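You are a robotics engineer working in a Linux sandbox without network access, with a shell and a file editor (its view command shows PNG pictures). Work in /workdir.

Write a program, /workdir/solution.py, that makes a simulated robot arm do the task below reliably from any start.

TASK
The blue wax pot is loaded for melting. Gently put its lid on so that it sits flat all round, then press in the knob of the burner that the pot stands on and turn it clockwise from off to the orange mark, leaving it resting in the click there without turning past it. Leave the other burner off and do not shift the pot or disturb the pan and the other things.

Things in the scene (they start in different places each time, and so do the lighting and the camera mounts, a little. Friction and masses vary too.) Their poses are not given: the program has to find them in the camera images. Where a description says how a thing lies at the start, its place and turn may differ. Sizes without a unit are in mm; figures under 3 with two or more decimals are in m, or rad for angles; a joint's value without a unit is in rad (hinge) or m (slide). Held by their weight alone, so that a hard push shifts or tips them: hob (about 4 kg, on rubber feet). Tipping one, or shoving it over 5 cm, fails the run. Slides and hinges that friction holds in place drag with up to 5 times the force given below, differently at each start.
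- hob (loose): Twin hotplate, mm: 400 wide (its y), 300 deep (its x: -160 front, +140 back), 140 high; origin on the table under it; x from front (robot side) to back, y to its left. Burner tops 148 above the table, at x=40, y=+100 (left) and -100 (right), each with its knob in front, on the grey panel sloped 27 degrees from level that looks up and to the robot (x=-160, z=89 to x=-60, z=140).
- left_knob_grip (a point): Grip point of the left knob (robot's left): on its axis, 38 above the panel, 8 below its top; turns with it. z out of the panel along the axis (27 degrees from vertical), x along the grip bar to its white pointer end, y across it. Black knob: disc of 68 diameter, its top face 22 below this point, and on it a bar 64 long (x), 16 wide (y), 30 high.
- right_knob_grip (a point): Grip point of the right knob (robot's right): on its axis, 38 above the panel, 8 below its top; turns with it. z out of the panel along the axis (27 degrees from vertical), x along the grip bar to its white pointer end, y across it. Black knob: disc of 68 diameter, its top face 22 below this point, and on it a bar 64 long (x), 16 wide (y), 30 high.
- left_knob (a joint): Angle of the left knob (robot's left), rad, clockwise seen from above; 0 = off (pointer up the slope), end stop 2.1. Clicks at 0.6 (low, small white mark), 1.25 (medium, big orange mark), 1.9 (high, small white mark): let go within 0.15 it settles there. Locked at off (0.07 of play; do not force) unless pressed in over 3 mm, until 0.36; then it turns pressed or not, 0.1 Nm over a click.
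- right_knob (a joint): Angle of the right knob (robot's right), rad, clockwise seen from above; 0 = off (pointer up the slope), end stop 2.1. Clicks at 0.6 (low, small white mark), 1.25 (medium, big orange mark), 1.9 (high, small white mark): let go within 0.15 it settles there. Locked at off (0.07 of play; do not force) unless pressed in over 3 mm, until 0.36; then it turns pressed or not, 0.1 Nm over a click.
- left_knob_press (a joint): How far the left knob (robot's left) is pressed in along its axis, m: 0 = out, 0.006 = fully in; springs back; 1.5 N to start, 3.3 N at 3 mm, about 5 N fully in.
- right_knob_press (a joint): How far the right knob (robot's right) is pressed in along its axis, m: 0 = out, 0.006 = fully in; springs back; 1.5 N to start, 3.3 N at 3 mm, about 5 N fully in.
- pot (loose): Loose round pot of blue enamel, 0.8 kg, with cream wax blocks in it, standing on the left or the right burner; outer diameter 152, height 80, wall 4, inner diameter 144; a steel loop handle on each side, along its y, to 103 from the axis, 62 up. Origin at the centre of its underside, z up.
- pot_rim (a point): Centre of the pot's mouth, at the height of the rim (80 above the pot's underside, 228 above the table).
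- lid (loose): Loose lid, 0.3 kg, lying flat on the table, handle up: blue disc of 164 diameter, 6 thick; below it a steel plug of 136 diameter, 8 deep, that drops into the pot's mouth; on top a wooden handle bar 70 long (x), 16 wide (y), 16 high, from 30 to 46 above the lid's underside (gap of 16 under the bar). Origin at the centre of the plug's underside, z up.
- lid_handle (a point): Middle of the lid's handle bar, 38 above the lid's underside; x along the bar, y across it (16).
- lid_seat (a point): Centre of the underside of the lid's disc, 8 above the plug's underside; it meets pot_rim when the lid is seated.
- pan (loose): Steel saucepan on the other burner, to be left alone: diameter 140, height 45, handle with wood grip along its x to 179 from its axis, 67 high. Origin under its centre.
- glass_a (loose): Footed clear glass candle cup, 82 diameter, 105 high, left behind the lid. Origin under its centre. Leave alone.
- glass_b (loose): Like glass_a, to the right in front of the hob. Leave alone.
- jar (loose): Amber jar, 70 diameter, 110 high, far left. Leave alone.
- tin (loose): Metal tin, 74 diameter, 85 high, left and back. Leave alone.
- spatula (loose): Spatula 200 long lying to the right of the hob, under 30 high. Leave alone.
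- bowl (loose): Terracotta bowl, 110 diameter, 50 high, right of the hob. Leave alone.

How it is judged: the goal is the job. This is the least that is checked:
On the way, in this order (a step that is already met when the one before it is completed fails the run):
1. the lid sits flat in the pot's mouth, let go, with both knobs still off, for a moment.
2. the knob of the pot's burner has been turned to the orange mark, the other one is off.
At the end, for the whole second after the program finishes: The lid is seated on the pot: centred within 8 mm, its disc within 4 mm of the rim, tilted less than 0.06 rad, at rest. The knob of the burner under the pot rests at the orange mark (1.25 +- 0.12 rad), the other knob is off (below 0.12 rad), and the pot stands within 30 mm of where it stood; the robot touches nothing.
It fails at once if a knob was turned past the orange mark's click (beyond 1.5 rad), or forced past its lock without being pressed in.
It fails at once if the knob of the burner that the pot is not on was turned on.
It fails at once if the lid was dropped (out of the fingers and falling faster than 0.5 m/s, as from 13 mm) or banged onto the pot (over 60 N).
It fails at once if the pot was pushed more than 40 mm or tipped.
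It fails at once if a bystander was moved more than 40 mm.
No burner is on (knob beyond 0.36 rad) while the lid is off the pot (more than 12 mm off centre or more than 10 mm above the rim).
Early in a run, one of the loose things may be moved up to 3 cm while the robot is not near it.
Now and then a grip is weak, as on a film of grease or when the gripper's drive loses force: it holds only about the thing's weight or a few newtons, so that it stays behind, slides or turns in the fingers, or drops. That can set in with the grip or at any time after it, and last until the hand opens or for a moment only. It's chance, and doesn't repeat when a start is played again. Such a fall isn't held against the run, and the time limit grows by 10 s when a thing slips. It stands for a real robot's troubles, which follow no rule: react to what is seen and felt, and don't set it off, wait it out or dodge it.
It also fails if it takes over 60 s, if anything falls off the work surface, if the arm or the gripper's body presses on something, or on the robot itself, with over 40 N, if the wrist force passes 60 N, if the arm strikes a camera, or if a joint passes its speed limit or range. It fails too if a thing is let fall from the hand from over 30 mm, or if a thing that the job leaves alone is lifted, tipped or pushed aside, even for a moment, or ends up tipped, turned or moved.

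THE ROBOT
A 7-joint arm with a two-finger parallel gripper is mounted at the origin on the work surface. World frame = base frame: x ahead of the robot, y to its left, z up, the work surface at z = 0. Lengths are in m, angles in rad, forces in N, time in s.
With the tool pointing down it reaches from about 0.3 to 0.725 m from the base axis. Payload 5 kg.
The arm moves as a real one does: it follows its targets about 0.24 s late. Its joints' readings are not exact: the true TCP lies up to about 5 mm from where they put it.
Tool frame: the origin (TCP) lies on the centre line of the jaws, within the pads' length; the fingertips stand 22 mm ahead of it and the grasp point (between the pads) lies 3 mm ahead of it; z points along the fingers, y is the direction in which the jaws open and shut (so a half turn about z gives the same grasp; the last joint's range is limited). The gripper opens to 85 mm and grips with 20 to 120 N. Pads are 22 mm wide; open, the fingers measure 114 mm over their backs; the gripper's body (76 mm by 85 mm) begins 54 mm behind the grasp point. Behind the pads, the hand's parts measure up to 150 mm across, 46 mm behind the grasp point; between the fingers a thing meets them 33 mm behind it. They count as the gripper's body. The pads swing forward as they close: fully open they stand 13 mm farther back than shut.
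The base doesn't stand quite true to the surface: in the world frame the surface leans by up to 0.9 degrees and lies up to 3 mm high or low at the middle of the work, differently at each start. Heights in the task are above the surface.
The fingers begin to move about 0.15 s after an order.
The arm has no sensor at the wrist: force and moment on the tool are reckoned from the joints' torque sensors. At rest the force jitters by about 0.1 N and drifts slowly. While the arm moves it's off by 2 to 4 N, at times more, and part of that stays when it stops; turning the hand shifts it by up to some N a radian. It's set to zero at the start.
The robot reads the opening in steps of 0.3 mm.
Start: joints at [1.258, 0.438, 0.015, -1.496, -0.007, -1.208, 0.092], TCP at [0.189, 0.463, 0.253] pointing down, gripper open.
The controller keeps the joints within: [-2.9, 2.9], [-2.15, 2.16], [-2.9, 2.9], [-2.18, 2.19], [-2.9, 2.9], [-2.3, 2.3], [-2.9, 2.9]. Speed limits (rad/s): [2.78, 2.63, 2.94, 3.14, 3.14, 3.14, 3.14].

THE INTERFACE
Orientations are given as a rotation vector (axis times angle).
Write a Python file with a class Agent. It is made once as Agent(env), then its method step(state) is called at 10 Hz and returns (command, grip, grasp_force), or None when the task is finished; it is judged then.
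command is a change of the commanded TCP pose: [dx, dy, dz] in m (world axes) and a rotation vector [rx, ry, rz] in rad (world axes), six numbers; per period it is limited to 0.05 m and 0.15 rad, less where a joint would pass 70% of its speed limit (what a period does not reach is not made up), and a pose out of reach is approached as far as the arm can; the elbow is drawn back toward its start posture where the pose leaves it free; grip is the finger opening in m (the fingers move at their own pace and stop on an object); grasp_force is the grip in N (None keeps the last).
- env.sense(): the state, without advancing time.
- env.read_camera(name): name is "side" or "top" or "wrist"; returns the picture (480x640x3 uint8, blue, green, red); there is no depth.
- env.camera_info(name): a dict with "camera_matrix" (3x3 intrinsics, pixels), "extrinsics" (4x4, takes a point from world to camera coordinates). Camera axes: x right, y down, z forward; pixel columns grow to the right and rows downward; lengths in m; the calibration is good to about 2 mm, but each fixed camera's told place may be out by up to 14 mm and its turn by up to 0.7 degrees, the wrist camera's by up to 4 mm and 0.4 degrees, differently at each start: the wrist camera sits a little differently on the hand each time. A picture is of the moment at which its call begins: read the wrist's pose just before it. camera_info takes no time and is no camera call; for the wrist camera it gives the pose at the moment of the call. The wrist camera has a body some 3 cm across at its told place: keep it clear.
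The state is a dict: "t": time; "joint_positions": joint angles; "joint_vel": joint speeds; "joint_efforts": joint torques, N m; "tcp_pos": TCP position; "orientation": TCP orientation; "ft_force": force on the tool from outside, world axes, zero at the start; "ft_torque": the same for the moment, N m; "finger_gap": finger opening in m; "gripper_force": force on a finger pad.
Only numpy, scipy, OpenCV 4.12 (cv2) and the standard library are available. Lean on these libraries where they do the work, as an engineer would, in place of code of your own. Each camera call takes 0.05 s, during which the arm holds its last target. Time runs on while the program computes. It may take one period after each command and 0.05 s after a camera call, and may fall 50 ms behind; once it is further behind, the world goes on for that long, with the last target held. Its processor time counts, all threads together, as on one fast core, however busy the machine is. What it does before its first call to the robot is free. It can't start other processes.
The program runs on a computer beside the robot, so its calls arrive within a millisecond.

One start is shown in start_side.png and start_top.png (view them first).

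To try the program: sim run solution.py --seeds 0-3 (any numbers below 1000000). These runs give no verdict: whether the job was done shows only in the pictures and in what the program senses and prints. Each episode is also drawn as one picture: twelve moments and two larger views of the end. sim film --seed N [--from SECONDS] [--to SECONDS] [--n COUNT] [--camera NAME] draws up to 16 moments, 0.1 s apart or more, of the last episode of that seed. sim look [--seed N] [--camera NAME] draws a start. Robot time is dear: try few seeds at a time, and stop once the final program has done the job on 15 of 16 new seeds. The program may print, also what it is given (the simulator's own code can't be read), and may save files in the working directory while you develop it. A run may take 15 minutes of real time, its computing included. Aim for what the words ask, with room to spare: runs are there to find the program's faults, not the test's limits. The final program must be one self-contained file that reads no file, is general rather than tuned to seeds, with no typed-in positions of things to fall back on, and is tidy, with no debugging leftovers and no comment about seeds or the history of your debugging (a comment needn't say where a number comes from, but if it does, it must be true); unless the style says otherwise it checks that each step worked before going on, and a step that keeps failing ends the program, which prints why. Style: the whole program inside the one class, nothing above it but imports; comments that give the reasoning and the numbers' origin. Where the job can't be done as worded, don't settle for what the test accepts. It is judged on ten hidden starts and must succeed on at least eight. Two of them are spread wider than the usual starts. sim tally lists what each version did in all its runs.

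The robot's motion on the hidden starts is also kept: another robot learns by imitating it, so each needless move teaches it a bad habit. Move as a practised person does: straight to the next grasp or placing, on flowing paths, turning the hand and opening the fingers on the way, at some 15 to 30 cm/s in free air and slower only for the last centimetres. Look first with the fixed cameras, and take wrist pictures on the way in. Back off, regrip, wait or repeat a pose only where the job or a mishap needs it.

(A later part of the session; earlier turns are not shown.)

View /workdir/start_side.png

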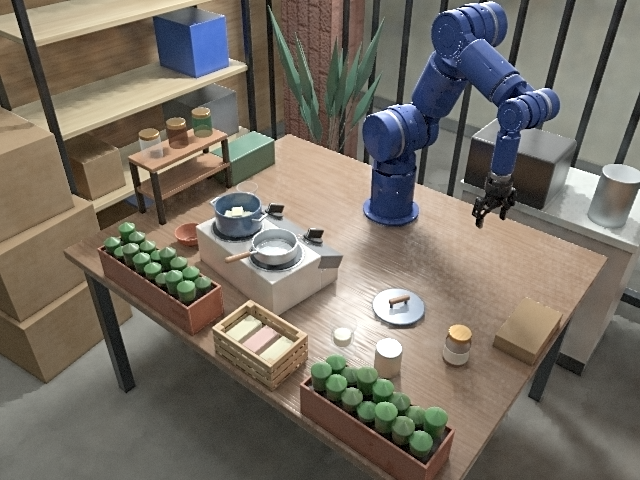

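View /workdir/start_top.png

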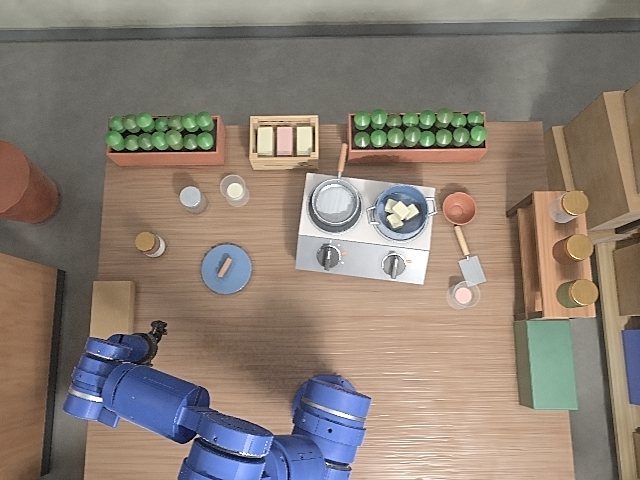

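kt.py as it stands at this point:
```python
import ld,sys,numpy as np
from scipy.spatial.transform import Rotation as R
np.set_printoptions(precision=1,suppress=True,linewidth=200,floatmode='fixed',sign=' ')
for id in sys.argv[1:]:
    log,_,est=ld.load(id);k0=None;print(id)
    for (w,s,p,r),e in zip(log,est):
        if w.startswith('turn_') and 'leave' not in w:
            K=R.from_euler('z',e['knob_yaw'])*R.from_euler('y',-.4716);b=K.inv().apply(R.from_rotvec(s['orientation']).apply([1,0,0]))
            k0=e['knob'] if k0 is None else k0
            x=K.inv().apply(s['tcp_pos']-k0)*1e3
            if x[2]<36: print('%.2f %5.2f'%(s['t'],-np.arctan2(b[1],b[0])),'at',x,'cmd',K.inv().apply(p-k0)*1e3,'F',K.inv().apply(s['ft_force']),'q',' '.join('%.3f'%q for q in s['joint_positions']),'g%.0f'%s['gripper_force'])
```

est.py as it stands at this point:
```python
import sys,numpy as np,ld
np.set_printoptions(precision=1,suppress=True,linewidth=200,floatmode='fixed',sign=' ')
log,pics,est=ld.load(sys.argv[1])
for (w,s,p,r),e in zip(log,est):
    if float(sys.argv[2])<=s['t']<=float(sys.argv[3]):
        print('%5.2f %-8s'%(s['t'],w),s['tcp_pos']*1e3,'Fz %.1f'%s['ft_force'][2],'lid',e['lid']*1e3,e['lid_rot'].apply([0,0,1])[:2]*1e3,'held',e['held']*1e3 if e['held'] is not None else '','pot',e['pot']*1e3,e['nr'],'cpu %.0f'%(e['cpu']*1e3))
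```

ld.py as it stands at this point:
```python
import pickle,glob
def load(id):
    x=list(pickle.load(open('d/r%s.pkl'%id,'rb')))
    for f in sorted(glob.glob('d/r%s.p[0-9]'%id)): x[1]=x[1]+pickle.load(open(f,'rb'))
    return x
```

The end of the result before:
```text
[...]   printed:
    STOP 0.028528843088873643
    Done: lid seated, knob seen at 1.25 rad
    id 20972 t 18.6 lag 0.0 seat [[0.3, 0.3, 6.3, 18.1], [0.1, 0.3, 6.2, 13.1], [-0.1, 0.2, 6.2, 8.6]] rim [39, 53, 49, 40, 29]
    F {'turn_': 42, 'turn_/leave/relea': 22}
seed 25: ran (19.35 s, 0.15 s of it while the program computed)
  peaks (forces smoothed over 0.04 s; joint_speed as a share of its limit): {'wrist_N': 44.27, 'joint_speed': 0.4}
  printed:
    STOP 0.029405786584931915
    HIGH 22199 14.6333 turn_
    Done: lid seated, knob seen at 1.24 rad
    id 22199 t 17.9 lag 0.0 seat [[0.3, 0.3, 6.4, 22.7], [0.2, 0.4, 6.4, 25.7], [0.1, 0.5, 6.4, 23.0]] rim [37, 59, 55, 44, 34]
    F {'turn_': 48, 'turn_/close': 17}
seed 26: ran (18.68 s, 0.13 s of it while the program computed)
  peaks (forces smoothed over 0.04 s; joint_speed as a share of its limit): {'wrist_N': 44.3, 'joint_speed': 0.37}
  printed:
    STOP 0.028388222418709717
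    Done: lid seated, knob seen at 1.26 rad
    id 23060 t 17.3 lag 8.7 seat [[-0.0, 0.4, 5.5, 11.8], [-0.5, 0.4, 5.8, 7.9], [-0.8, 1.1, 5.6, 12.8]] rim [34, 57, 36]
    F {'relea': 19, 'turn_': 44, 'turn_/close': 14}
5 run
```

```bash
cd /workdir; python3 kt.py 20660 22199 23060| awk 'NR%1==0' | grep -v " g0$"; python3 est.py 20660 0 19 | awk '$NF>75' | cut -c1-20,150-
```

```text
20660
11.03  0.00 at [  0.6   0.3  34.5] cmd [-0.0  0.0 33.8] F [ 1.5  0.1  2.0] q 0.259 0.374 -0.192 -2.045 0.103 -0.509 0.003 g1
11.13  0.00 at [  0.6   0.2  34.3] cmd [ 0.0 -0.0 32.3] F [ 2.7 -4.7  2.5] q 0.259 0.374 -0.192 -2.045 0.103 -0.508 0.003 g36
11.23  0.00 at [  0.6   0.2  34.2] cmd [ 0.0 -0.0 31.9] F [ 2.7 -4.3  2.5] q 0.259 0.375 -0.192 -2.045 0.103 -0.508 0.003 g36
11.33 -0.00 at [  0.6   0.2  33.9] cmd [ 0.0 -0.0 31.6] F [ 2.8 -3.4  2.9] q 0.259 0.376 -0.192 -2.045 0.103 -0.507 0.002 g36
11.43  0.00 at [  0.5   0.1  33.2] cmd [ 0.0 -0.0 31.2] F [ 4.2 -0.5  3.2] q 0.258 0.377 -0.192 -2.045 0.105 -0.505 0.001 g36
11.53  0.00 at [ 0.4 -0.1 32.6] cmd [  0.0   0.0  30.9] F [ 6.3  3.1  3.4] q 0.258 0.379 -0.192 -2.045 0.106 -0.504 0.001 g36
11.63  0.00 at [  0.4   0.1  32.1] cmd [ 0.1 -0.0 30.5] F [ 7.9 -3.7  3.8] q 0.257 0.380 -0.191 -2.045 0.106 -0.502 0.000 g36
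11.73 -0.00 at [  0.3   0.0  31.7] cmd [ 0.1 -0.0 30.2] F [ 7.9 -0.9  3.8] q 0.257 0.381 -0.190 -2.045 0.106 -0.502 -0.000 g36
11.83 -0.00 at [  0.3   0.0  31.3] cmd [ 0.1 -0.0 29.8] F [ 8.5 -1.2  4.1] q 0.257 0.382 -0.190 -2.045 0.106 -0.501 -0.000 g36
11.93 -0.00 at [  0.3   0.1  31.0] cmd [ 0.2 -0.0 29.5] F [ 8.7 -2.3  4.4] q 0.257 0.383 -0.190 -2.044 0.107 -0.500 -0.001 g36
12.03  0.00 at [  0.3   0.0  30.6] cmd [ 0.2 -0.1 29.1] F [ 9.2 -0.8  5.2] q 0.256 0.384 -0.190 -2.044 0.107 -0.499 -0.001 g36
12.13  0.00 at [ 0.2 -0.0 30.3] cmd [ 0.3 -0.1 28.8] F [ 9.9  0.2  5.2] q 0.256 0.385 -0.190 -2.044 0.108 -0.498 -0.002 g36
12.23  0.00 at [ 0.2 -0.0 30.0] cmd [ 0.5 -0.0 31.8] F [ 11.2   1.9  12.4] q 0.256 0.386 -0.190 -2.044 0.108 -0.497 -0.002 g37
12.33  0.00 at [ 0.1 -0.1 29.8] cmd [ 0.6 -0.0 31.8] F [ 12.8   2.5  18.9] q 0.256 0.386 -0.190 -2.044 0.109 -0.497 -0.003 g38
12.43  0.00 at [ 0.1 -0.1 29.8] cmd [  0.7   0.0  31.8] F [ 12.7   2.6  18.7] q 0.256 0.386 -0.190 -2.044 0.109 -0.497 -0.003 g38
12.53  0.00 at [ 0.1 -0.1 29.8] cmd [  0.8   0.0  31.8] F [ 12.7   2.5  18.7] q 0.256 0.386 -0.190 -2.044 0.109 -0.497 -0.003 g38
12.63  0.00 at [ 0.1 -0.1 29.8] cmd [  0.9   0.1  31.8] F [ 12.6   2.7  18.7] q 0.256 0.386 -0.190 -2.044 0.109 -0.497 -0.003 g38
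12.73  0.00 at [ 0.1 -0.1 29.8] cmd [  1.0   0.1  31.8] F [ 12.6   2.6  18.6] q 0.256 0.386 -0.190 -2.044 0.109 -0.497 -0.003 g38
12.83  0.00 at [ 0.1 -0.1 29.8] cmd [  1.1   0.1  31.8] F [ 12.8   2.5  18.8] q 0.256 0.386 -0.190 -2.044 0.109 -0.497 -0.003 g38
12.93  0.00 at [ 0.1 -0.1 29.8] cmd [  1.2   0.1  31.8] F [ 12.7   2.6  18.6] q 0.256 0.386 -0.190 -2.044 0.109 -0.497 -0.003 g38
13.03  0.00 at [ 0.1 -0.1 29.8] cmd [  1.3   0.1  31.8] F [ 12.6   2.6  18.8] q 0.256 0.386 -0.190 -2.044 0.109 -0.497 -0.003 g38
13.13  0.00 at [ 0.1 -0.1 29.8] cmd [  1.4   0.2  32.0] F [ 12.7   2.6  18.7] q 0.256 0.386 -0.190 -2.044 0.109 -0.497 -0.003 g38
13.23  0.00 at [ 0.1 -0.1 29.8] cmd [  1.5   0.2  32.0] F [ 12.7   2.6  18.7] q 0.256 0.386 -0.190 -2.044 0.109 -0.497 -0.003 g38
13.33  0.00 at [  0.2   0.1  29.8] cmd [  1.6   0.2  32.0] F [ 9.6 -2.1 18.6] q 0.256 0.386 -0.190 -2.044 0.110 -0.497 -0.003 g38
13.43  0.01 at [  0.2   0.3  29.8] cmd [  1.7   0.1  32.0] F [10.1 -8.0 19.3] q 0.254 0.386 -0.190 -2.043 0.115 -0.497 -0.000 g38
13.53  0.03 at [  0.2   0.1  29.8] cmd [  1.7   0.1  32.0] F [10.2 -0.6 19.7] q 0.249 0.386 -0.190 -2.041 0.127 -0.500 0.006 g38
13.63  0.06 at [ 0.2 -0.1 29.7] cmd [  1.8   0.1  32.3] F [ 10.5   4.2  24.1] q 0.240 0.386 -0.189 -2.038 0.145 -0.503 0.014 g38
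13.73  0.10 at [ 0.2 -0.0 29.5] cmd [  1.9   0.2  32.4] F [ 11.8   4.3  32.7] q 0.230 0.386 -0.187 -2.035 0.163 -0.506 0.023 g40
13.83  0.13 at [ 0.1 -0.1 29.3] cmd [  2.0   0.2  32.4] F [ 12.6   9.0  40.2] q 0.220 0.386 -0.185 -2.033 0.181 -0.510 0.033 g40
13.93  0.16 at [ 0.1 -0.1 29.2] cmd [  2.2   0.3  32.4] F [ 13.1  10.6  45.4] q 0.212 0.386 -0.183 -2.030 0.196 -0.512 0.040 g41
14.03  0.18 at [ 0.1 -0.0 29.4] cmd [  2.3   0.4  32.4] F [ 10.9   9.4  37.5] q 0.207 0.385 -0.182 -2.029 0.205 -0.514 0.046 g40
14.13  0.19 at [ 0.1 -0.0 29.4] cmd [  2.3   0.5  32.4] F [ 10.7   7.9  34.9] q 0.204 0.385 -0.182 -2.029 0.211 -0.515 0.049 g39
14.23  0.20 at [  0.2   0.0  29.5] cmd [  2.4   0.6  32.4] F [ 10.5   7.1  34.7] q 0.203 0.385 -0.182 -2.028 0.215 -0.516 0.052 g39
14.33  0.20 at [  0.2   0.1  29.4] cmd [  2.5   0.6  32.4] F [ 10.3   5.9  35.1] q 0.201 0.385 -0.182 -2.028 0.218 -0.516 0.054 g39
14.43  0.21 at [  0.2   0.1  29.4] cmd [  2.6   0.6  32.4] F [ 10.1   5.3  35.3] q 0.199 0.385 -0.181 -2.027 0.222 -0.517 0.056 g39
14.53  0.22 at [  0.2   0.1  29.4] cmd [  2.7   0.7  32.4] F [ 10.3   5.4  36.4] q 0.197 0.385 -0.181 -2.027 0.226 -0.518 0.059 g39
14.63  0.23 at [  0.2   0.1  29.4] cmd [  2.7   0.7  32.4] F [ 10.2   5.2  37.2] q 0.195 0.385 -0.181 -2.026 0.230 -0.519 0.061 g39
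14.73  0.23 at [  0.2   0.1  29.4] cmd [  2.8   0.8  32.4] F [ 10.1   5.2  38.3] q 0.193 0.385 -0.180 -2.026 0.233 -0.519 0.063 g39
14.83  0.24 at [  0.2   0.1  29.4] cmd [  2.9   0.8  32.4] F [ 10.1   4.7  39.1] q 0.192 0.385 -0.180 -2.025 0.236 -0.520 0.065 g40
14.93  0.24 at [  0.2   0.1  29.3] cmd [  3.0   0.8  32.4] F [  9.9   4.2  39.7] q 0.190 0.385 -0.180 -2.025 0.239 -0.520 0.067 g40
15.03  0.25 at [  0.2   0.1  29.3] cmd [  3.0   0.9  32.4] F [  9.9   4.4  40.3] q 0.189 0.385 -0.180 -2.025 0.241 -0.521 0.069 g40
15.13  0.25 at [  0.3   0.1  29.3] cmd [  3.1   0.9  32.4] F [ 10.0   4.3  41.1] q 0.188 0.385 -0.180 -2.024 0.243 -0.521 0.070 g40
15.23  0.26 at [  0.3   0.1  29.3] cmd [  3.2   0.9  32.4] F [ 10.0   3.9  41.6] q 0.187 0.385 -0.179 -2.024 0.246 -0.522 0.072 g40
15.33  0.26 at [  0.3   0.1  29.3] cmd [  3.2   1.0  32.4] F [ 10.0   4.0  42.4] q 0.185 0.385 -0.179 -2.024 0.248 -0.522 0.073 g40
15.43  0.27 at [  0.3   0.1  29.3] cmd [  3.3   1.0  32.4] F [  9.5   3.7  41.9] q 0.184 0.385 -0.179 -2.023 0.250 -0.522 0.074 g40
15.53  0.27 at [  0.4   0.2  29.5] cmd [  3.3   1.0  32.4] F [  6.9   2.6  33.4] q 0.183 0.384 -0.179 -2.023 0.252 -0.523 0.076 g39
15.63  0.28 at [  0.4   0.2  29.5] cmd [  3.4   1.0  32.4] F [  7.4   2.4  33.2] q 0.182 0.384 -0.178 -2.023 0.255 -0.523 0.078 g39
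15.73  0.29 at [  0.3   0.2  29.4] cmd [  3.4   1.0  32.4] F [  9.0   2.2  35.1] q 0.180 0.384 -0.178 -2.023 0.259 -0.523 0.080 g39
15.83  0.30 at [  0.4   0.2  29.5] cmd [  3.4   1.0  32.4] F [  7.3   1.3  33.3] q 0.177 0.383 -0.178 -2.023 0.264 -0.524 0.083 g39
15.93  0.31 at [  0.4   0.2  29.5] cmd [  3.5   1.0  32.4] F [  7.5   2.1  34.3] q 0.173 0.383 -0.177 -2.022 0.270 -0.525 0.087 g39
16.03  0.32 at [  0.4   0.2  29.5] cmd [  3.5   1.0  32.4] F [  7.6   2.0  34.2] q 0.170 0.383 -0.176 -2.022 0.276 -0.525 0.090 g39
16.13  0.33 at [  0.4   0.2  29.5] cmd [  3.5   1.0  33.6] F [  7.6   2.3  33.6] q 0.167 0.383 -0.176 -2.022 0.283 -0.526 0.094 g39
16.23  0.34 at [  0.4   0.2  29.5] cmd [  3.6   1.0  34.8] F [  7.7   2.1  32.4] q 0.163 0.382 -0.175 -2.021 0.290 -0.527 0.098 g39
16.33  0.36 at [  0.4   0.3  29.7] cmd [  3.6   1.1  36.0] F [  7.8   1.2  23.5] q 0.159 0.381 -0.175 -2.021 0.298 -0.527 0.103 g38
16.43  0.38 at [  0.5   0.3  30.1] cmd [  3.6   1.1  36.4] F [ 5.7  0.6  4.3] q 0.154 0.380 -0.175 -2.021 0.309 -0.529 0.111 g35
16.53  0.42 at [  0.5   0.4  30.8] cmd [  3.6   1.1  36.4] F [ 5.9 -0.7  2.8] q 0.147 0.377 -0.175 -2.021 0.325 -0.531 0.121 g35
16.63  0.46 at [  0.5   0.4  31.7] cmd [  3.6   1.1  36.4] F [ 5.2 -1.5  2.8] q 0.138 0.375 -0.175 -2.021 0.346 -0.534 0.135 g35
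16.73  0.51 at [  0.5   0.5  32.6] cmd [  3.6   1.0  36.4] F [ 5.6 -2.9  2.0] q 0.125 0.372 -0.175 -2.021 0.375 -0.537 0.152 g35
16.83  0.58 at [  0.9   0.4  33.4] cmd [  3.6   1.0  36.4] F [-2.1  0.7  3.1] q 0.109 0.368 -0.175 -2.021 0.409 -0.541 0.170 g35
16.93  0.65 at [  1.3   0.5  33.8] cmd [  3.5   1.0  36.4] F [-11.9  -1.2   1.2] q 0.091 0.367 -0.175 -2.022 0.450 -0.544 0.191 g34
17.03  0.74 at [  1.1   0.6  33.7] cmd [  3.4   1.0  36.4] F [-8.4 -3.4  2.1] q 0.071 0.365 -0.174 -2.025 0.494 -0.544 0.214 g34
17.13  0.82 at [  1.1   0.6  33.9] cmd [  3.4   1.0  36.4] F [-3.9 -5.6  2.0] q 0.050 0.363 -0.173 -2.029 0.542 -0.544 0.237 g35
17.23  0.91 at [  1.0   0.7  34.3] cmd [  3.4   0.9  36.4] F [-1.2 -8.2  2.7] q 0.030 0.361 -0.173 -2.035 0.592 -0.543 0.260 g35
17.33  1.00 at [  1.0   0.7  34.4] cmd [  3.4   0.9  36.4] F [ 0.2 -4.1  1.8] q 0.010 0.358 -0.173 -2.043 0.642 -0.539 0.282 g34
17.43  1.08 at [  1.0   0.6  34.5] cmd [  3.4   0.9  36.4] F [ 0.8 -1.5  1.6] q -0.007 0.356 -0.173 -2.051 0.688 -0.536 0.301 g34
17.53  1.14 at [  1.1   0.7  34.4] cmd [  3.4   0.9  36.4] F [-0.8 -4.4  2.1] q -0.021 0.354 -0.172 -2.058 0.725 -0.532 0.317 g35
17.63  1.19 at [  1.1   0.7  34.4] cmd [  3.4   0.9  36.4] F [-0.2 -3.8  2.0] q -0.031 0.353 -0.172 -2.064 0.753 -0.529 0.328 g35
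17.73  1.22 at [  1.1   0.7  34.5] cmd [  3.4   0.9  36.4] F [-0.1 -2.8  1.9] q -0.037 0.352 -0.172 -2.067 0.772 -0.527 0.335 g35
22199
11.73 -0.00 at [-0.3  0.8 34.2] cmd [-0.0 -0.0 33.8] F [  2.5 -16.0   5.5] q 0.303 0.408 -0.169 -1.990 0.019 -0.535 0.250 g9
11.83 -0.00 at [-0.4  0.5 34.0] cmd [ 0.1 -0.1 32.3] F [  6.1 -10.8   5.8] q 0.303 0.409 -0.170 -1.990 0.019 -0.535 0.250 g34
11.93 -0.00 at [-0.4  0.5 33.9] cmd [ 0.1 -0.3 31.9] F [  4.1 -11.5   5.8] q 0.303 0.409 -0.170 -1.990 0.019 -0.534 0.249 g33
12.03 -0.00 at [-0.4  0.5 33.5] cmd [ 0.2 -0.4 31.6] F [  4.2 -12.7   5.9] q 0.303 0.410 -0.170 -1.990 0.019 -0.533 0.248 g34
12.13 -0.00 at [-0.5  0.5 32.8] cmd [ 0.3 -0.5 31.2] F [  6.5 -10.6   6.1] q 0.303 0.412 -0.170 -1.990 0.021 -0.531 0.246 g34
12.23 -0.00 at [-0.6  0.4 32.2] cmd [ 0.4 -0.6 30.9] F [ 8.4 -8.9  6.2] q 0.303 0.413 -0.171 -1.990 0.022 -0.530 0.245 g33
12.33 -0.00 at [-0.7  0.4 31.7] cmd [ 0.5 -0.8 30.5] F [ 9.4 -9.6  6.4] q 0.303 0.415 -0.171 -1.990 0.023 -0.528 0.244 g34
12.43 -0.00 at [-0.7  0.4 31.3] cmd [ 0.6 -0.9 30.2] F [10.9 -8.7  6.6] q 0.303 0.416 -0.172 -1.990 0.024 -0.527 0.243 g34
12.53 -0.00 at [-0.8  0.4 31.0] cmd [ 0.8 -1.0 29.8] F [12.3 -8.3  7.1] q 0.303 0.417 -0.172 -1.990 0.025 -0.526 0.241 g34
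12.63 -0.00 at [-0.7  0.4 30.6] cmd [ 0.9 -1.1 29.5] F [10.3 -9.1  7.0] q 0.303 0.418 -0.172 -1.989 0.026 -0.526 0.240 g34
12.73 -0.00 at [-0.7  0.3 30.3] cmd [ 1.0 -1.2 29.1] F [11.0 -8.4  7.4] q 0.303 0.419 -0.173 -1.988 0.027 -0.526 0.239 g34
12.83 -0.00 at [-0.7  0.3 30.0] cmd [ 1.1 -1.3 28.8] F [10.9 -8.8  7.4] q 0.303 0.420 -0.173 -1.988 0.027 -0.526 0.238 g34
12.93 -0.00 at [-0.7  0.3 29.7] cmd [ 1.3 -1.4 28.4] F [11.1 -8.8  7.5] q 0.303 0.421 -0.173 -1.987 0.028 -0.526 0.237 g34
13.03 -0.01 at [-0.7  0.3 29.4] cmd [ 1.5 -1.6 31.2] F [10.7 -8.5 13.9] q 0.303 0.422 -0.174 -1.986 0.029 -0.526 0.236 g35
13.13 -0.01 at [-0.7  0.3 29.2] cmd [ 1.6 -1.7 31.2] F [ 9.3 -7.7 20.9] q 0.303 0.423 -0.174 -1.986 0.030 -0.526 0.235 g36
13.23 -0.00 at [-0.6  0.2 29.3] cmd [ 1.7 -1.8 31.2] F [ 7.9 -4.7 19.5] q 0.303 0.423 -0.174 -1.985 0.031 -0.526 0.234 g35
13.33 -0.00 at [-0.5  0.1 29.3] cmd [ 1.8 -1.8 31.2] F [ 6.1 -2.7 18.2] q 0.303 0.423 -0.175 -1.985 0.032 -0.526 0.233 g34
13.43 -0.00 at [-0.5  0.1 29.3] cmd [ 1.8 -1.8 31.2] F [ 5.0 -1.3 17.2] q 0.303 0.423 -0.175 -1.985 0.032 -0.526 0.233 g34
13.53 -0.00 at [-0.5  0.1 29.3] cmd [ 1.8 -1.8 31.2] F [ 3.9 -0.0 16.3] q 0.303 0.423 -0.176 -1.985 0.033 -0.526 0.232 g34
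13.63 -0.00 at [-0.4  0.0 29.4] cmd [ 1.8 -1.8 31.2] F [  3.0   0.6  15.8] q 0.303 0.423 -0.176 -1.985 0.034 -0.526 0.232 g34
13.73 -0.00 at [-0.4  0.0 29.4] cmd [ 1.8 -1.8 31.2] F [  2.1   1.5  15.0] q 0.303 0.423 -0.176 -1.985 0.034 -0.526 0.231 g34
13.83 -0.00 at [-0.4 -0.0 29.4] cmd [ 1.8 -1.8 31.2] F [  1.4   2.4  14.4] q 0.303 0.423 -0.176 -1.984 0.035 -0.526 0.231 g33
13.93 -0.00 at [-0.4 -0.0 29.4] cmd [ 1.8 -1.8 30.9] F [  0.8   3.2  13.7] q 0.303 0.423 -0.177 -1.984 0.035 -0.526 0.230 g33
14.03 -0.00 at [-0.3 -0.1 29.4] cmd [ 1.8 -1.8 30.8] F [  0.5   2.8  10.0] q 0.303 0.423 -0.177 -1.984 0.036 -0.526 0.230 g32
14.13  0.00 at [-0.3 -0.0 29.5] cmd [ 1.8 -1.8 30.8] F [ 1.7 -1.3  8.3] q 0.303 0.423 -0.178 -1.984 0.038 -0.526 0.230 g32
14.23  0.01 at [-0.4  0.2 29.5] cmd [ 1.8 -1.9 30.8] F [ 3.5 -9.4  6.7] q 0.302 0.423 -0.179 -1.983 0.044 -0.526 0.230 g33
14.33  0.03 at [-0.4  0.3 29.4] cmd [ 1.9 -2.0 30.8] F [ 4.9 -8.8 10.7] q 0.299 0.423 -0.179 -1.982 0.055 -0.526 0.237 g33
14.43  0.06 at [-0.5  0.1 29.1] cmd [ 1.9 -2.1 31.4] F [ 5.6 -2.5 22.6] q 0.292 0.423 -0.179 -1.980 0.072 -0.526 0.247 g34
14.53  0.10 at [-0.5 -0.2 28.8] cmd [ 2.0 -2.0 31.8] F [  7.3   5.2  34.3] q 0.283 0.423 -0.179 -1.979 0.093 -0.526 0.259 g36
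14.63  0.14 at [-0.5 -0.4 28.5] cmd [ 2.1 -1.9 31.8] F [  8.8  11.9  46.3] q 0.274 0.422 -0.179 -1.977 0.115 -0.526 0.272 g38
14.73  0.18 at [-0.5 -0.6 28.7] cmd [ 2.2 -1.8 31.8] F [  6.4  18.8  38.2] q 0.267 0.421 -0.179 -1.976 0.133 -0.526 0.283 g36
14.83  0.20 at [-0.5 -0.7 29.0] cmd [ 2.3 -1.5 31.6] F [  6.4  21.9  25.9] q 0.262 0.419 -0.179 -1.976 0.145 -0.526 0.291 g34
14.93  0.21 at [-0.6 -0.7 29.0] cmd [ 2.4 -1.3 31.5] F [  8.0  22.1  23.6] q 0.259 0.419 -0.179 -1.976 0.152 -0.526 0.296 g34
15.03  0.23 at [-0.5 -0.7 29.1] cmd [ 2.5 -1.1 31.4] F [  6.6  20.6  22.6] q 0.257 0.418 -0.179 -1.976 0.158 -0.526 0.301 g34
15.13  0.24 at [-0.5 -0.7 29.0] cmd [ 2.6 -0.9 31.5] F [  8.1  21.9  23.7] q 0.254 0.418 -0.179 -1.975 0.167 -0.526 0.307 g34
15.23  0.27 at [-0.5 -0.5 29.0] cmd [ 2.7 -0.7 31.6] F [  9.1  17.4  24.8] q 0.249 0.417 -0.178 -1.975 0.177 -0.526 0.315 g34
15.33  0.29 at [-0.6 -0.5 29.0] cmd [ 2.9 -0.5 31.4] F [ 10.4  17.5  22.5] q 0.244 0.416 -0.177 -1.975 0.188 -0.526 0.323 g34
15.43  0.31 at [-0.6 -0.5 29.1] cmd [ 3.0 -0.3 31.2] F [ 11.6  16.3  19.2] q 0.239 0.415 -0.177 -1.975 0.200 -0.526 0.332 g34
15.53  0.34 at [-0.6 -0.4 29.2] cmd [ 3.2 -0.2 32.4] F [ 13.3  14.5  17.0] q 0.233 0.414 -0.176 -1.975 0.213 -0.526 0.342 g33
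15.63  0.37 at [-0.5 -0.3 29.2] cmd [ 3.3 -0.1 33.6] F [  8.9  13.1  18.9] q 0.226 0.413 -0.175 -1.975 0.229 -0.525 0.352 g33
15.73  0.41 at [-0.3 -0.2 29.4] cmd [ 3.3 -0.0 34.8] F [  5.9  10.7  10.7] q 0.219 0.412 -0.175 -1.975 0.247 -0.524 0.366 g32
15.83  0.45 at [-0.0 -0.1 30.0] cmd [ 3.3 -0.0 35.8] F [-3.4  6.9  4.8] q 0.210 0.409 -0.175 -1.975 0.269 -0.524 0.382 g31
15.93  0.51 at [  0.0   0.0  30.9] cmd [ 3.3 -0.0 35.8] F [-3.2  5.9  3.3] q 0.199 0.405 -0.175 -1.977 0.297 -0.523 0.402 g31
16.03  0.58 at [  0.0   0.0  32.0] cmd [ 3.3 -0.0 35.8] F [-3.8  6.6  2.7] q 0.187 0.399 -0.175 -1.982 0.332 -0.519 0.426 g31
16.13  0.66 at [  0.0   0.0  32.9] cmd [  3.3   0.0  35.8] F [-3.3  9.3  1.7] q 0.172 0.393 -0.174 -1.988 0.372 -0.513 0.451 g31
16.23  0.74 at [  0.0   0.1  33.2] cmd [  3.3   0.0  35.8] F [-3.1  6.0  1.2] q 0.156 0.388 -0.173 -1.995 0.417 -0.504 0.477 g31
16.33  0.83 at [  0.0   0.2  33.3] cmd [  3.3   0.0  35.8] F [-3.1  5.7  2.1] q 0.139 0.383 -0.171 -2.004 0.465 -0.494 0.504 g31
16.43  0.92 at [  0.0   0.2  33.4] cmd [  3.3   0.0  35.8] F [-3.1  6.4  2.1] q 0.122 0.378 -0.169 -2.014 0.515 -0.482 0.530 g31
16.53  1.00 at [  0.0   0.3  33.4] cmd [  3.3   0.0  35.8] F [-2.7  6.5  2.3] q 0.106 0.373 -0.167 -2.025 0.565 -0.470 0.554 g31
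16.63  1.08 at [-0.0  0.3 33.5] cmd [  3.3   0.0  35.8] F [-2.8  7.1  2.0] q 0.092 0.369 -0.165 -2.035 0.610 -0.458 0.575 g31
16.73  1.14 at [  0.0   0.3  33.6] cmd [  3.3   0.0  35.8] F [-3.0  7.0  3.5] q 0.080 0.365 -0.162 -2.044 0.648 -0.449 0.591 g31
16.83  1.19 at [  0.0   0.3  33.6] cmd [  3.3   0.0  35.8] F [-2.3  7.5  3.6] q 0.071 0.362 -0.161 -2.051 0.677 -0.441 0.603 g31
16.93  1.22 at [  0.0   0.3  33.6] cmd [  3.3   0.1  35.8] F [-2.7  7.6  3.1] q 0.066 0.360 -0.159 -2.055 0.695 -0.436 0.610 g31
23060
11.47 -0.00 at [-0.4  0.8 34.1] cmd [-0.0  0.0 33.8] F [  3.2 -14.4  -0.7] q 0.172 0.412 -0.139 -1.975 0.053 -0.539 0.090 g8
11.57 -0.00 at [-0.4  0.4 33.9] cmd [ 0.0 -0.0 32.3] F [ 3.9 -5.2 -0.2] q 0.172 0.413 -0.139 -1.975 0.054 -0.538 0.090 g34
11.67 -0.00 at [-0.4  0.5 33.8] cmd [ 0.0 -0.1 31.9] F [ 4.3 -5.1 -0.1] q 0.172 0.413 -0.139 -1.975 0.054 -0.537 0.089 g34
11.77 -0.00 at [-0.5  0.6 33.3] cmd [ 0.1 -0.2 31.6] F [ 5.3 -9.1  0.2] q 0.172 0.414 -0.140 -1.975 0.055 -0.536 0.088 g34
11.87 -0.00 at [-0.6  0.4 32.7] cmd [ 0.1 -0.2 31.2] F [ 7.6 -3.7  0.2] q 0.172 0.416 -0.140 -1.975 0.056 -0.534 0.087 g34
11.97 -0.00 at [-0.7  0.4 32.0] cmd [ 0.2 -0.3 30.9] F [ 9.5 -3.9  0.9] q 0.172 0.418 -0.141 -1.975 0.057 -0.533 0.086 g34
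12.07 -0.00 at [-0.7  0.4 31.5] cmd [ 0.3 -0.3 30.5] F [10.9 -3.1  0.9] q 0.172 0.419 -0.141 -1.975 0.058 -0.531 0.085 g34
12.17 -0.00 at [-0.7  0.3 31.2] cmd [ 0.4 -0.4 30.2] F [ 8.8 -2.5  1.0] q 0.172 0.420 -0.141 -1.974 0.059 -0.531 0.084 g34
12.27 -0.00 at [-0.7  0.3 30.9] cmd [ 0.5 -0.4 29.8] F [ 9.7 -1.8  1.0] q 0.172 0.421 -0.142 -1.973 0.060 -0.531 0.083 g34
12.37 -0.00 at [-0.7  0.3 30.5] cmd [ 0.5 -0.4 29.5] F [ 9.8 -1.0  1.3] q 0.172 0.422 -0.142 -1.973 0.061 -0.531 0.082 g34
12.47 -0.00 at [-0.7  0.2 30.2] cmd [ 0.6 -0.4 29.1] F [ 8.4 -0.4  1.7] q 0.172 0.424 -0.143 -1.972 0.062 -0.531 0.081 g34
12.57 -0.00 at [-0.7  0.2 29.8] cmd [ 0.6 -0.4 28.8] F [ 8.5  0.0  1.7] q 0.172 0.425 -0.143 -1.972 0.063 -0.530 0.080 g34
12.67 -0.00 at [-0.7  0.2 29.4] cmd [ 0.7 -0.4 28.4] F [ 8.3  0.5  2.4] q 0.172 0.426 -0.143 -1.971 0.064 -0.529 0.079 g34
12.77  0.00 at [-0.6  0.2 29.1] cmd [ 0.7 -0.5 28.1] F [ 8.1  1.2  2.7] q 0.172 0.427 -0.143 -1.971 0.065 -0.529 0.079 g34
12.87  0.00 at [-0.6  0.2 28.7] cmd [ 0.8 -0.5 27.7] F [ 7.8  1.1  2.6] q 0.172 0.428 -0.144 -1.970 0.065 -0.528 0.078 g34
12.97  0.00 at [-0.6  0.1 28.4] cmd [ 0.9 -0.5 30.2] F [ 8.3  2.3  9.9] q 0.172 0.429 -0.144 -1.970 0.066 -0.528 0.077 g35
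13.07  0.00 at [-0.6  0.1 28.2] cmd [ 0.9 -0.5 30.2] F [  7.2   3.1  16.8] q 0.172 0.430 -0.145 -1.969 0.067 -0.528 0.076 g36
13.17  0.00 at [-0.6  0.2 28.3] cmd [ 0.9 -0.5 30.2] F [  7.3   2.0  12.7] q 0.174 0.430 -0.145 -1.969 0.067 -0.528 0.076 g35
13.27 -0.00 at [-0.6  0.2 28.4] cmd [ 1.0 -0.5 30.2] F [ 7.9  1.8  8.2] q 0.175 0.430 -0.147 -1.969 0.068 -0.528 0.076 g35
13.37 -0.00 at [-0.7  0.2 28.5] cmd [ 1.1 -0.5 29.8] F [ 8.5  1.3  5.2] q 0.176 0.430 -0.147 -1.969 0.068 -0.528 0.076 g34
13.47  0.00 at [-0.6  0.2 28.5] cmd [ 1.1 -0.5 29.8] F [ 7.3  0.5  3.3] q 0.176 0.430 -0.148 -1.969 0.068 -0.528 0.075 g34
13.57  0.00 at [-0.5  0.3 28.6] cmd [ 1.1 -0.5 29.8] F [ 5.2 -3.3  2.7] q 0.176 0.430 -0.149 -1.968 0.071 -0.528 0.075 g34
13.67  0.01 at [-0.5  0.6 28.6] cmd [ 1.2 -0.7 29.8] F [  3.9 -13.8   2.4] q 0.176 0.430 -0.150 -1.968 0.076 -0.528 0.076 g34
13.77  0.03 at [-0.5  0.8 28.6] cmd [ 1.2 -0.9 29.8] F [  2.5 -16.4   1.5] q 0.173 0.430 -0.151 -1.967 0.087 -0.528 0.083 g34
13.87  0.06 at [-0.4  0.6 28.3] cmd [ 1.2 -0.9 30.0] F [ 0.8 -7.7 10.3] q 0.166 0.430 -0.150 -1.965 0.105 -0.529 0.092 g35
13.97  0.10 at [-0.5  0.2 28.2] cmd [ 1.2 -0.9 30.3] F [  2.9   4.9  15.7] q 0.157 0.430 -0.150 -1.962 0.127 -0.531 0.104 g36
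14.07  0.15 at [-0.5 -0.1 28.1] cmd [ 1.3 -0.8 30.6] F [  5.0  15.1  21.5] q 0.147 0.430 -0.150 -1.959 0.150 -0.533 0.117 g37
14.17  0.19 at [-0.6 -0.3 27.9] cmd [ 1.4 -0.6 30.8] F [  8.1  20.6  27.4] q 0.137 0.430 -0.150 -1.957 0.173 -0.535 0.130 g37
14.27  0.23 at [-0.6 -0.2 27.6] cmd [ 1.5 -0.4 30.8] F [ 10.2  19.9  38.2] q 0.127 0.430 -0.148 -1.955 0.192 -0.536 0.143 g39
14.37  0.26 at [-0.6 -0.2 27.7] cmd [ 1.6 -0.2 30.8] F [  8.0  20.4  30.8] q 0.120 0.428 -0.147 -1.954 0.207 -0.538 0.153 g38
14.47  0.28 at [-0.6 -0.1 27.9] cmd [ 1.6 -0.0 30.8] F [  7.4  18.4  24.6] q 0.116 0.427 -0.146 -1.954 0.215 -0.538 0.160 g37
14.57  0.29 at [-0.6 -0.0 27.9] cmd [  1.7   0.1  30.8] F [  7.8  16.3  24.7] q 0.113 0.427 -0.145 -1.954 0.221 -0.538 0.165 g37
14.67  0.30 at [-0.6  0.0 27.9] cmd [  1.8   0.2  30.8] F [  8.6  14.6  24.2] q 0.110 0.427 -0.145 -1.954 0.227 -0.538 0.170 g37
14.77  0.32 at [-0.6  0.1 27.9] cmd [  1.9   0.4  30.8] F [  9.1  13.6  23.8] q 0.107 0.426 -0.144 -1.954 0.235 -0.538 0.177 g37
14.87  0.34 at [-0.6  0.1 27.9] cmd [  2.0   0.5  32.0] F [  9.4  12.6  23.7] q 0.102 0.425 -0.143 -1.954 0.244 -0.538 0.184 g37
14.97  0.36 at [-0.6  0.2 27.9] cmd [  2.1   0.6  33.2] F [  9.0  11.5  22.8] q 0.096 0.425 -0.142 -1.954 0.256 -0.538 0.193 g37
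15.07  0.39 at [-0.5  0.3 28.2] cmd [  2.1   0.6  34.4] F [  7.7   9.5  13.0] q 0.090 0.423 -0.141 -1.954 0.270 -0.539 0.204 g36
15.17  0.43 at [-0.3  0.3 28.7] cmd [  2.1   0.6  34.8] F [ 3.3  7.6 -0.5] q 0.082 0.421 -0.141 -1.954 0.288 -0.540 0.217 g34
15.27  0.48 at [-0.1  0.4 29.5] cmd [  2.1   0.6  34.8] F [-0.5  7.5 -1.8] q 0.072 0.418 -0.140 -1.954 0.311 -0.542 0.234 g34
15.37  0.53 at [  0.2   0.5  30.6] cmd [  2.1   0.7  34.8] F [-9.4  6.4 -1.9] q 0.060 0.415 -0.140 -1.955 0.340 -0.544 0.255 g33
15.47  0.60 at [  0.1   0.6  31.2] cmd [  2.0   0.7  34.8] F [-5.2  7.0 -0.4] q 0.044 0.411 -0.139 -1.957 0.376 -0.545 0.278 g34
15.57  0.68 at [  0.0   0.7  31.9] cmd [  2.0   0.7  34.8] F [ 1.3  3.6 -0.6] q 0.027 0.408 -0.138 -1.960 0.417 -0.545 0.304 g34
15.67  0.77 at [  0.1   0.7  32.2] cmd [  2.0   0.7  34.8] F [ 0.7  5.9  0.2] q 0.008 0.404 -0.136 -1.965 0.462 -0.541 0.330 g34
15.77  0.86 at [  0.1   0.8  32.2] cmd [  2.0   0.7  34.8] F [ 2.0  4.3 -0.2] q -0.010 0.401 -0.134 -1.973 0.510 -0.534 0.357 g34
15.87  0.94 at [  0.1   0.9  32.2] cmd [  2.0   0.7  34.8] F [ 2.2  4.8 -1.4] q -0.029 0.397 -0.132 -1.982 0.558 -0.526 0.383 g34
15.97  1.03 at [  0.2   0.9  32.3] cmd [  2.0   0.7  34.8] F [ 1.7  6.1 -1.4] q -0.046 0.394 -0.130 -1.991 0.606 -0.518 0.408 g34
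16.07  1.10 at [  0.2   0.9  32.3] cmd [  2.1   0.7  34.8] F [ 2.9  7.5 -1.8] q -0.061 0.390 -0.128 -2.000 0.647 -0.511 0.428 g34
16.17  1.16 at [  0.2   1.0  32.4] cmd [  2.1   0.7  34.8] F [ 3.9  7.8 -1.4] q -0.072 0.388 -0.126 -2.007 0.680 -0.504 0.444 g34
16.27  1.20 at [  0.3   1.0  32.5] cmd [  2.1   0.7  34.8] F [ 4.1  7.7 -1.0] q -0.080 0.386 -0.125 -2.013 0.704 -0.500 0.455 g34
 0.00 pick_    [ 188
```

```bash
cd /workdir; cat > t5.py <<'E'
import ld,numpy as np,ik
from scipy.spatial.transform import Rotation as R
np.set_printoptions(precision=3,suppress=True,linewidth=200,floatmode='fixed',sign=' ')
for id in '20660 22199 23060 20972 21078 17594 19803 20694 21444 25158 19952 19492 21424'.split():
    log,_,est=ld.load(id);T=[(l,e) for l,e in zip(log,est) if l[0]=='turn_']
    K=R.from_euler('z',T[-1][1]['knob_yaw'])*R.from_euler('y',-.4716);n=K.apply([0,0,1])
    th=np.array([-np.arctan2(*K.inv().apply(R.from_rotvec(l[1]['orientation']).apply([1,0,0]))[1::-1]) for l,e in T])
    i=np.where(th<.01)[0][-1];j=np.argmax(th>.33);q=T[i][0][1]['joint_positions'];J=np.linalg.pinv(ik.fk(q)[2])
    print(id,T[i][1]['knob'][:2],'maxF %2.0f'%max(l[1]['ft_force']@n for l,e in T),'obs',((T[j][0][1]['joint_positions']-q)/th[j])[[0,1,3]],'turn',(J@np.r_[0,0,0,-n])[[0,1,3]],'lean',(J@np.r_[0,0,0,K.apply([0,1,0])])[[0,1,3]],'press/10mm',(J@np.r_[-n*.01,0,0,0])[[0,1,3]],'axial mm/mrad',(n@ik.fk(q)[2][:3])[[0,1,3,5]])
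E
python3 t5.py
```

```text
20660 [ 0.448 -0.006] maxF 45 obs [-0.268 -0.010  0.067] turn [-0.299 -0.025  0.082] lean [-0.341  0.357  0.963] press/10mm [-0.011  0.024  0.002] axial mm/mrad [-0.003 -0.289 -0.005 -0.083]
22199 [ 0.472  0.009] maxF 46 obs [-0.204 -0.024  0.025] turn [-0.241 -0.040  0.036] lean [-0.693  0.261  0.961] press/10mm [-0.010  0.024  0.003] axial mm/mrad [ 0.029 -0.314  0.013 -0.081]
23060 [ 0.478 -0.027] maxF 38 obs [-0.219 -0.013  0.040] turn [-0.258 -0.025  0.066] lean [-0.414  0.336  0.983] press/10mm [-0.008  0.024  0.003] axial mm/mrad [ 0.006 -0.319  0.008 -0.083]
20972 [ 0.434 -0.015] maxF 39 obs [-0.267 -0.008  0.069] turn [-0.309 -0.023  0.085] lean [-0.333  0.372  0.954] press/10mm [-0.012  0.025  0.002] axial mm/mrad [-0.004 -0.277 -0.006 -0.083]
21078 [ 0.434 -0.131] maxF 21 obs [-0.242  0.011  0.101] turn [-0.276  0.013  0.125] lean [ 0.064  0.447  0.950] press/10mm [-0.006  0.024  0.002] axial mm/mrad [-0.033 -0.301  0.004 -0.080]
17594 [ 0.427 -0.100] maxF 20 obs [-0.236  0.052  0.141] turn [-0.257  0.054  0.173] lean [ 0.551  0.490  0.872] press/10mm [-0.004  0.024  0.001] axial mm/mrad [-0.067 -0.292  0.005 -0.072]
19803 [ 0.438 -0.077] maxF 34 obs [-0.249 -0.000  0.073] turn [-0.317 -0.017  0.099] lean [-0.189  0.384  0.959] press/10mm [-0.008  0.025  0.002] axial mm/mrad [-0.014 -0.286 -0.011 -0.084]
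20694 [ 0.473 -0.006] maxF 33 obs [-0.188 -0.028  0.023] turn [-0.243 -0.041  0.039] lean [-0.718  0.250  0.960] press/10mm [-0.010  0.024  0.003] axial mm/mrad [ 0.030 -0.316  0.012 -0.082]
21444 [ 0.503 -0.100] maxF 23 obs [-0.211  0.000  0.072] turn [-0.223  0.014  0.117] lean [-0.021  0.434  1.012] press/10mm [-0.004  0.022  0.004] axial mm/mrad [-0.032 -0.356  0.026 -0.081]
25158 [ 0.452  0.013] maxF 21 obs [-0.236 -0.000  0.070] turn [-0.290 -0.004  0.108] lean [-0.139  0.409  0.961] press/10mm [-0.007  0.025  0.002] axial mm/mrad [-0.019 -0.298  0.000 -0.083]
19952 [ 0.423 -0.156] maxF 25 obs [-0.251  0.013  0.102] turn [-0.278  0.025  0.143] lean [ 0.271  0.471  0.934] press/10mm [-0.006  0.024  0.002] axial mm/mrad [-0.047 -0.297 -0.001 -0.077]
19492 [ 0.438  0.076] maxF 31 obs [-0.163 -0.037  0.006] turn [-0.217 -0.057  0.005] lean [-1.116  0.122  0.901] press/10mm [-0.013  0.025  0.001] axial mm/mrad [ 0.054 -0.292  0.017 -0.075]
21424 [ 0.509 -0.233] maxF 29 obs [-0.146  0.080  0.177] turn [-0.129  0.096  0.229] lean [ 0.564  0.465  0.914] press/10mm [ 0.003  0.020  0.003] axial mm/mrad [-0.127 -0.416  0.079 -0.066]
```

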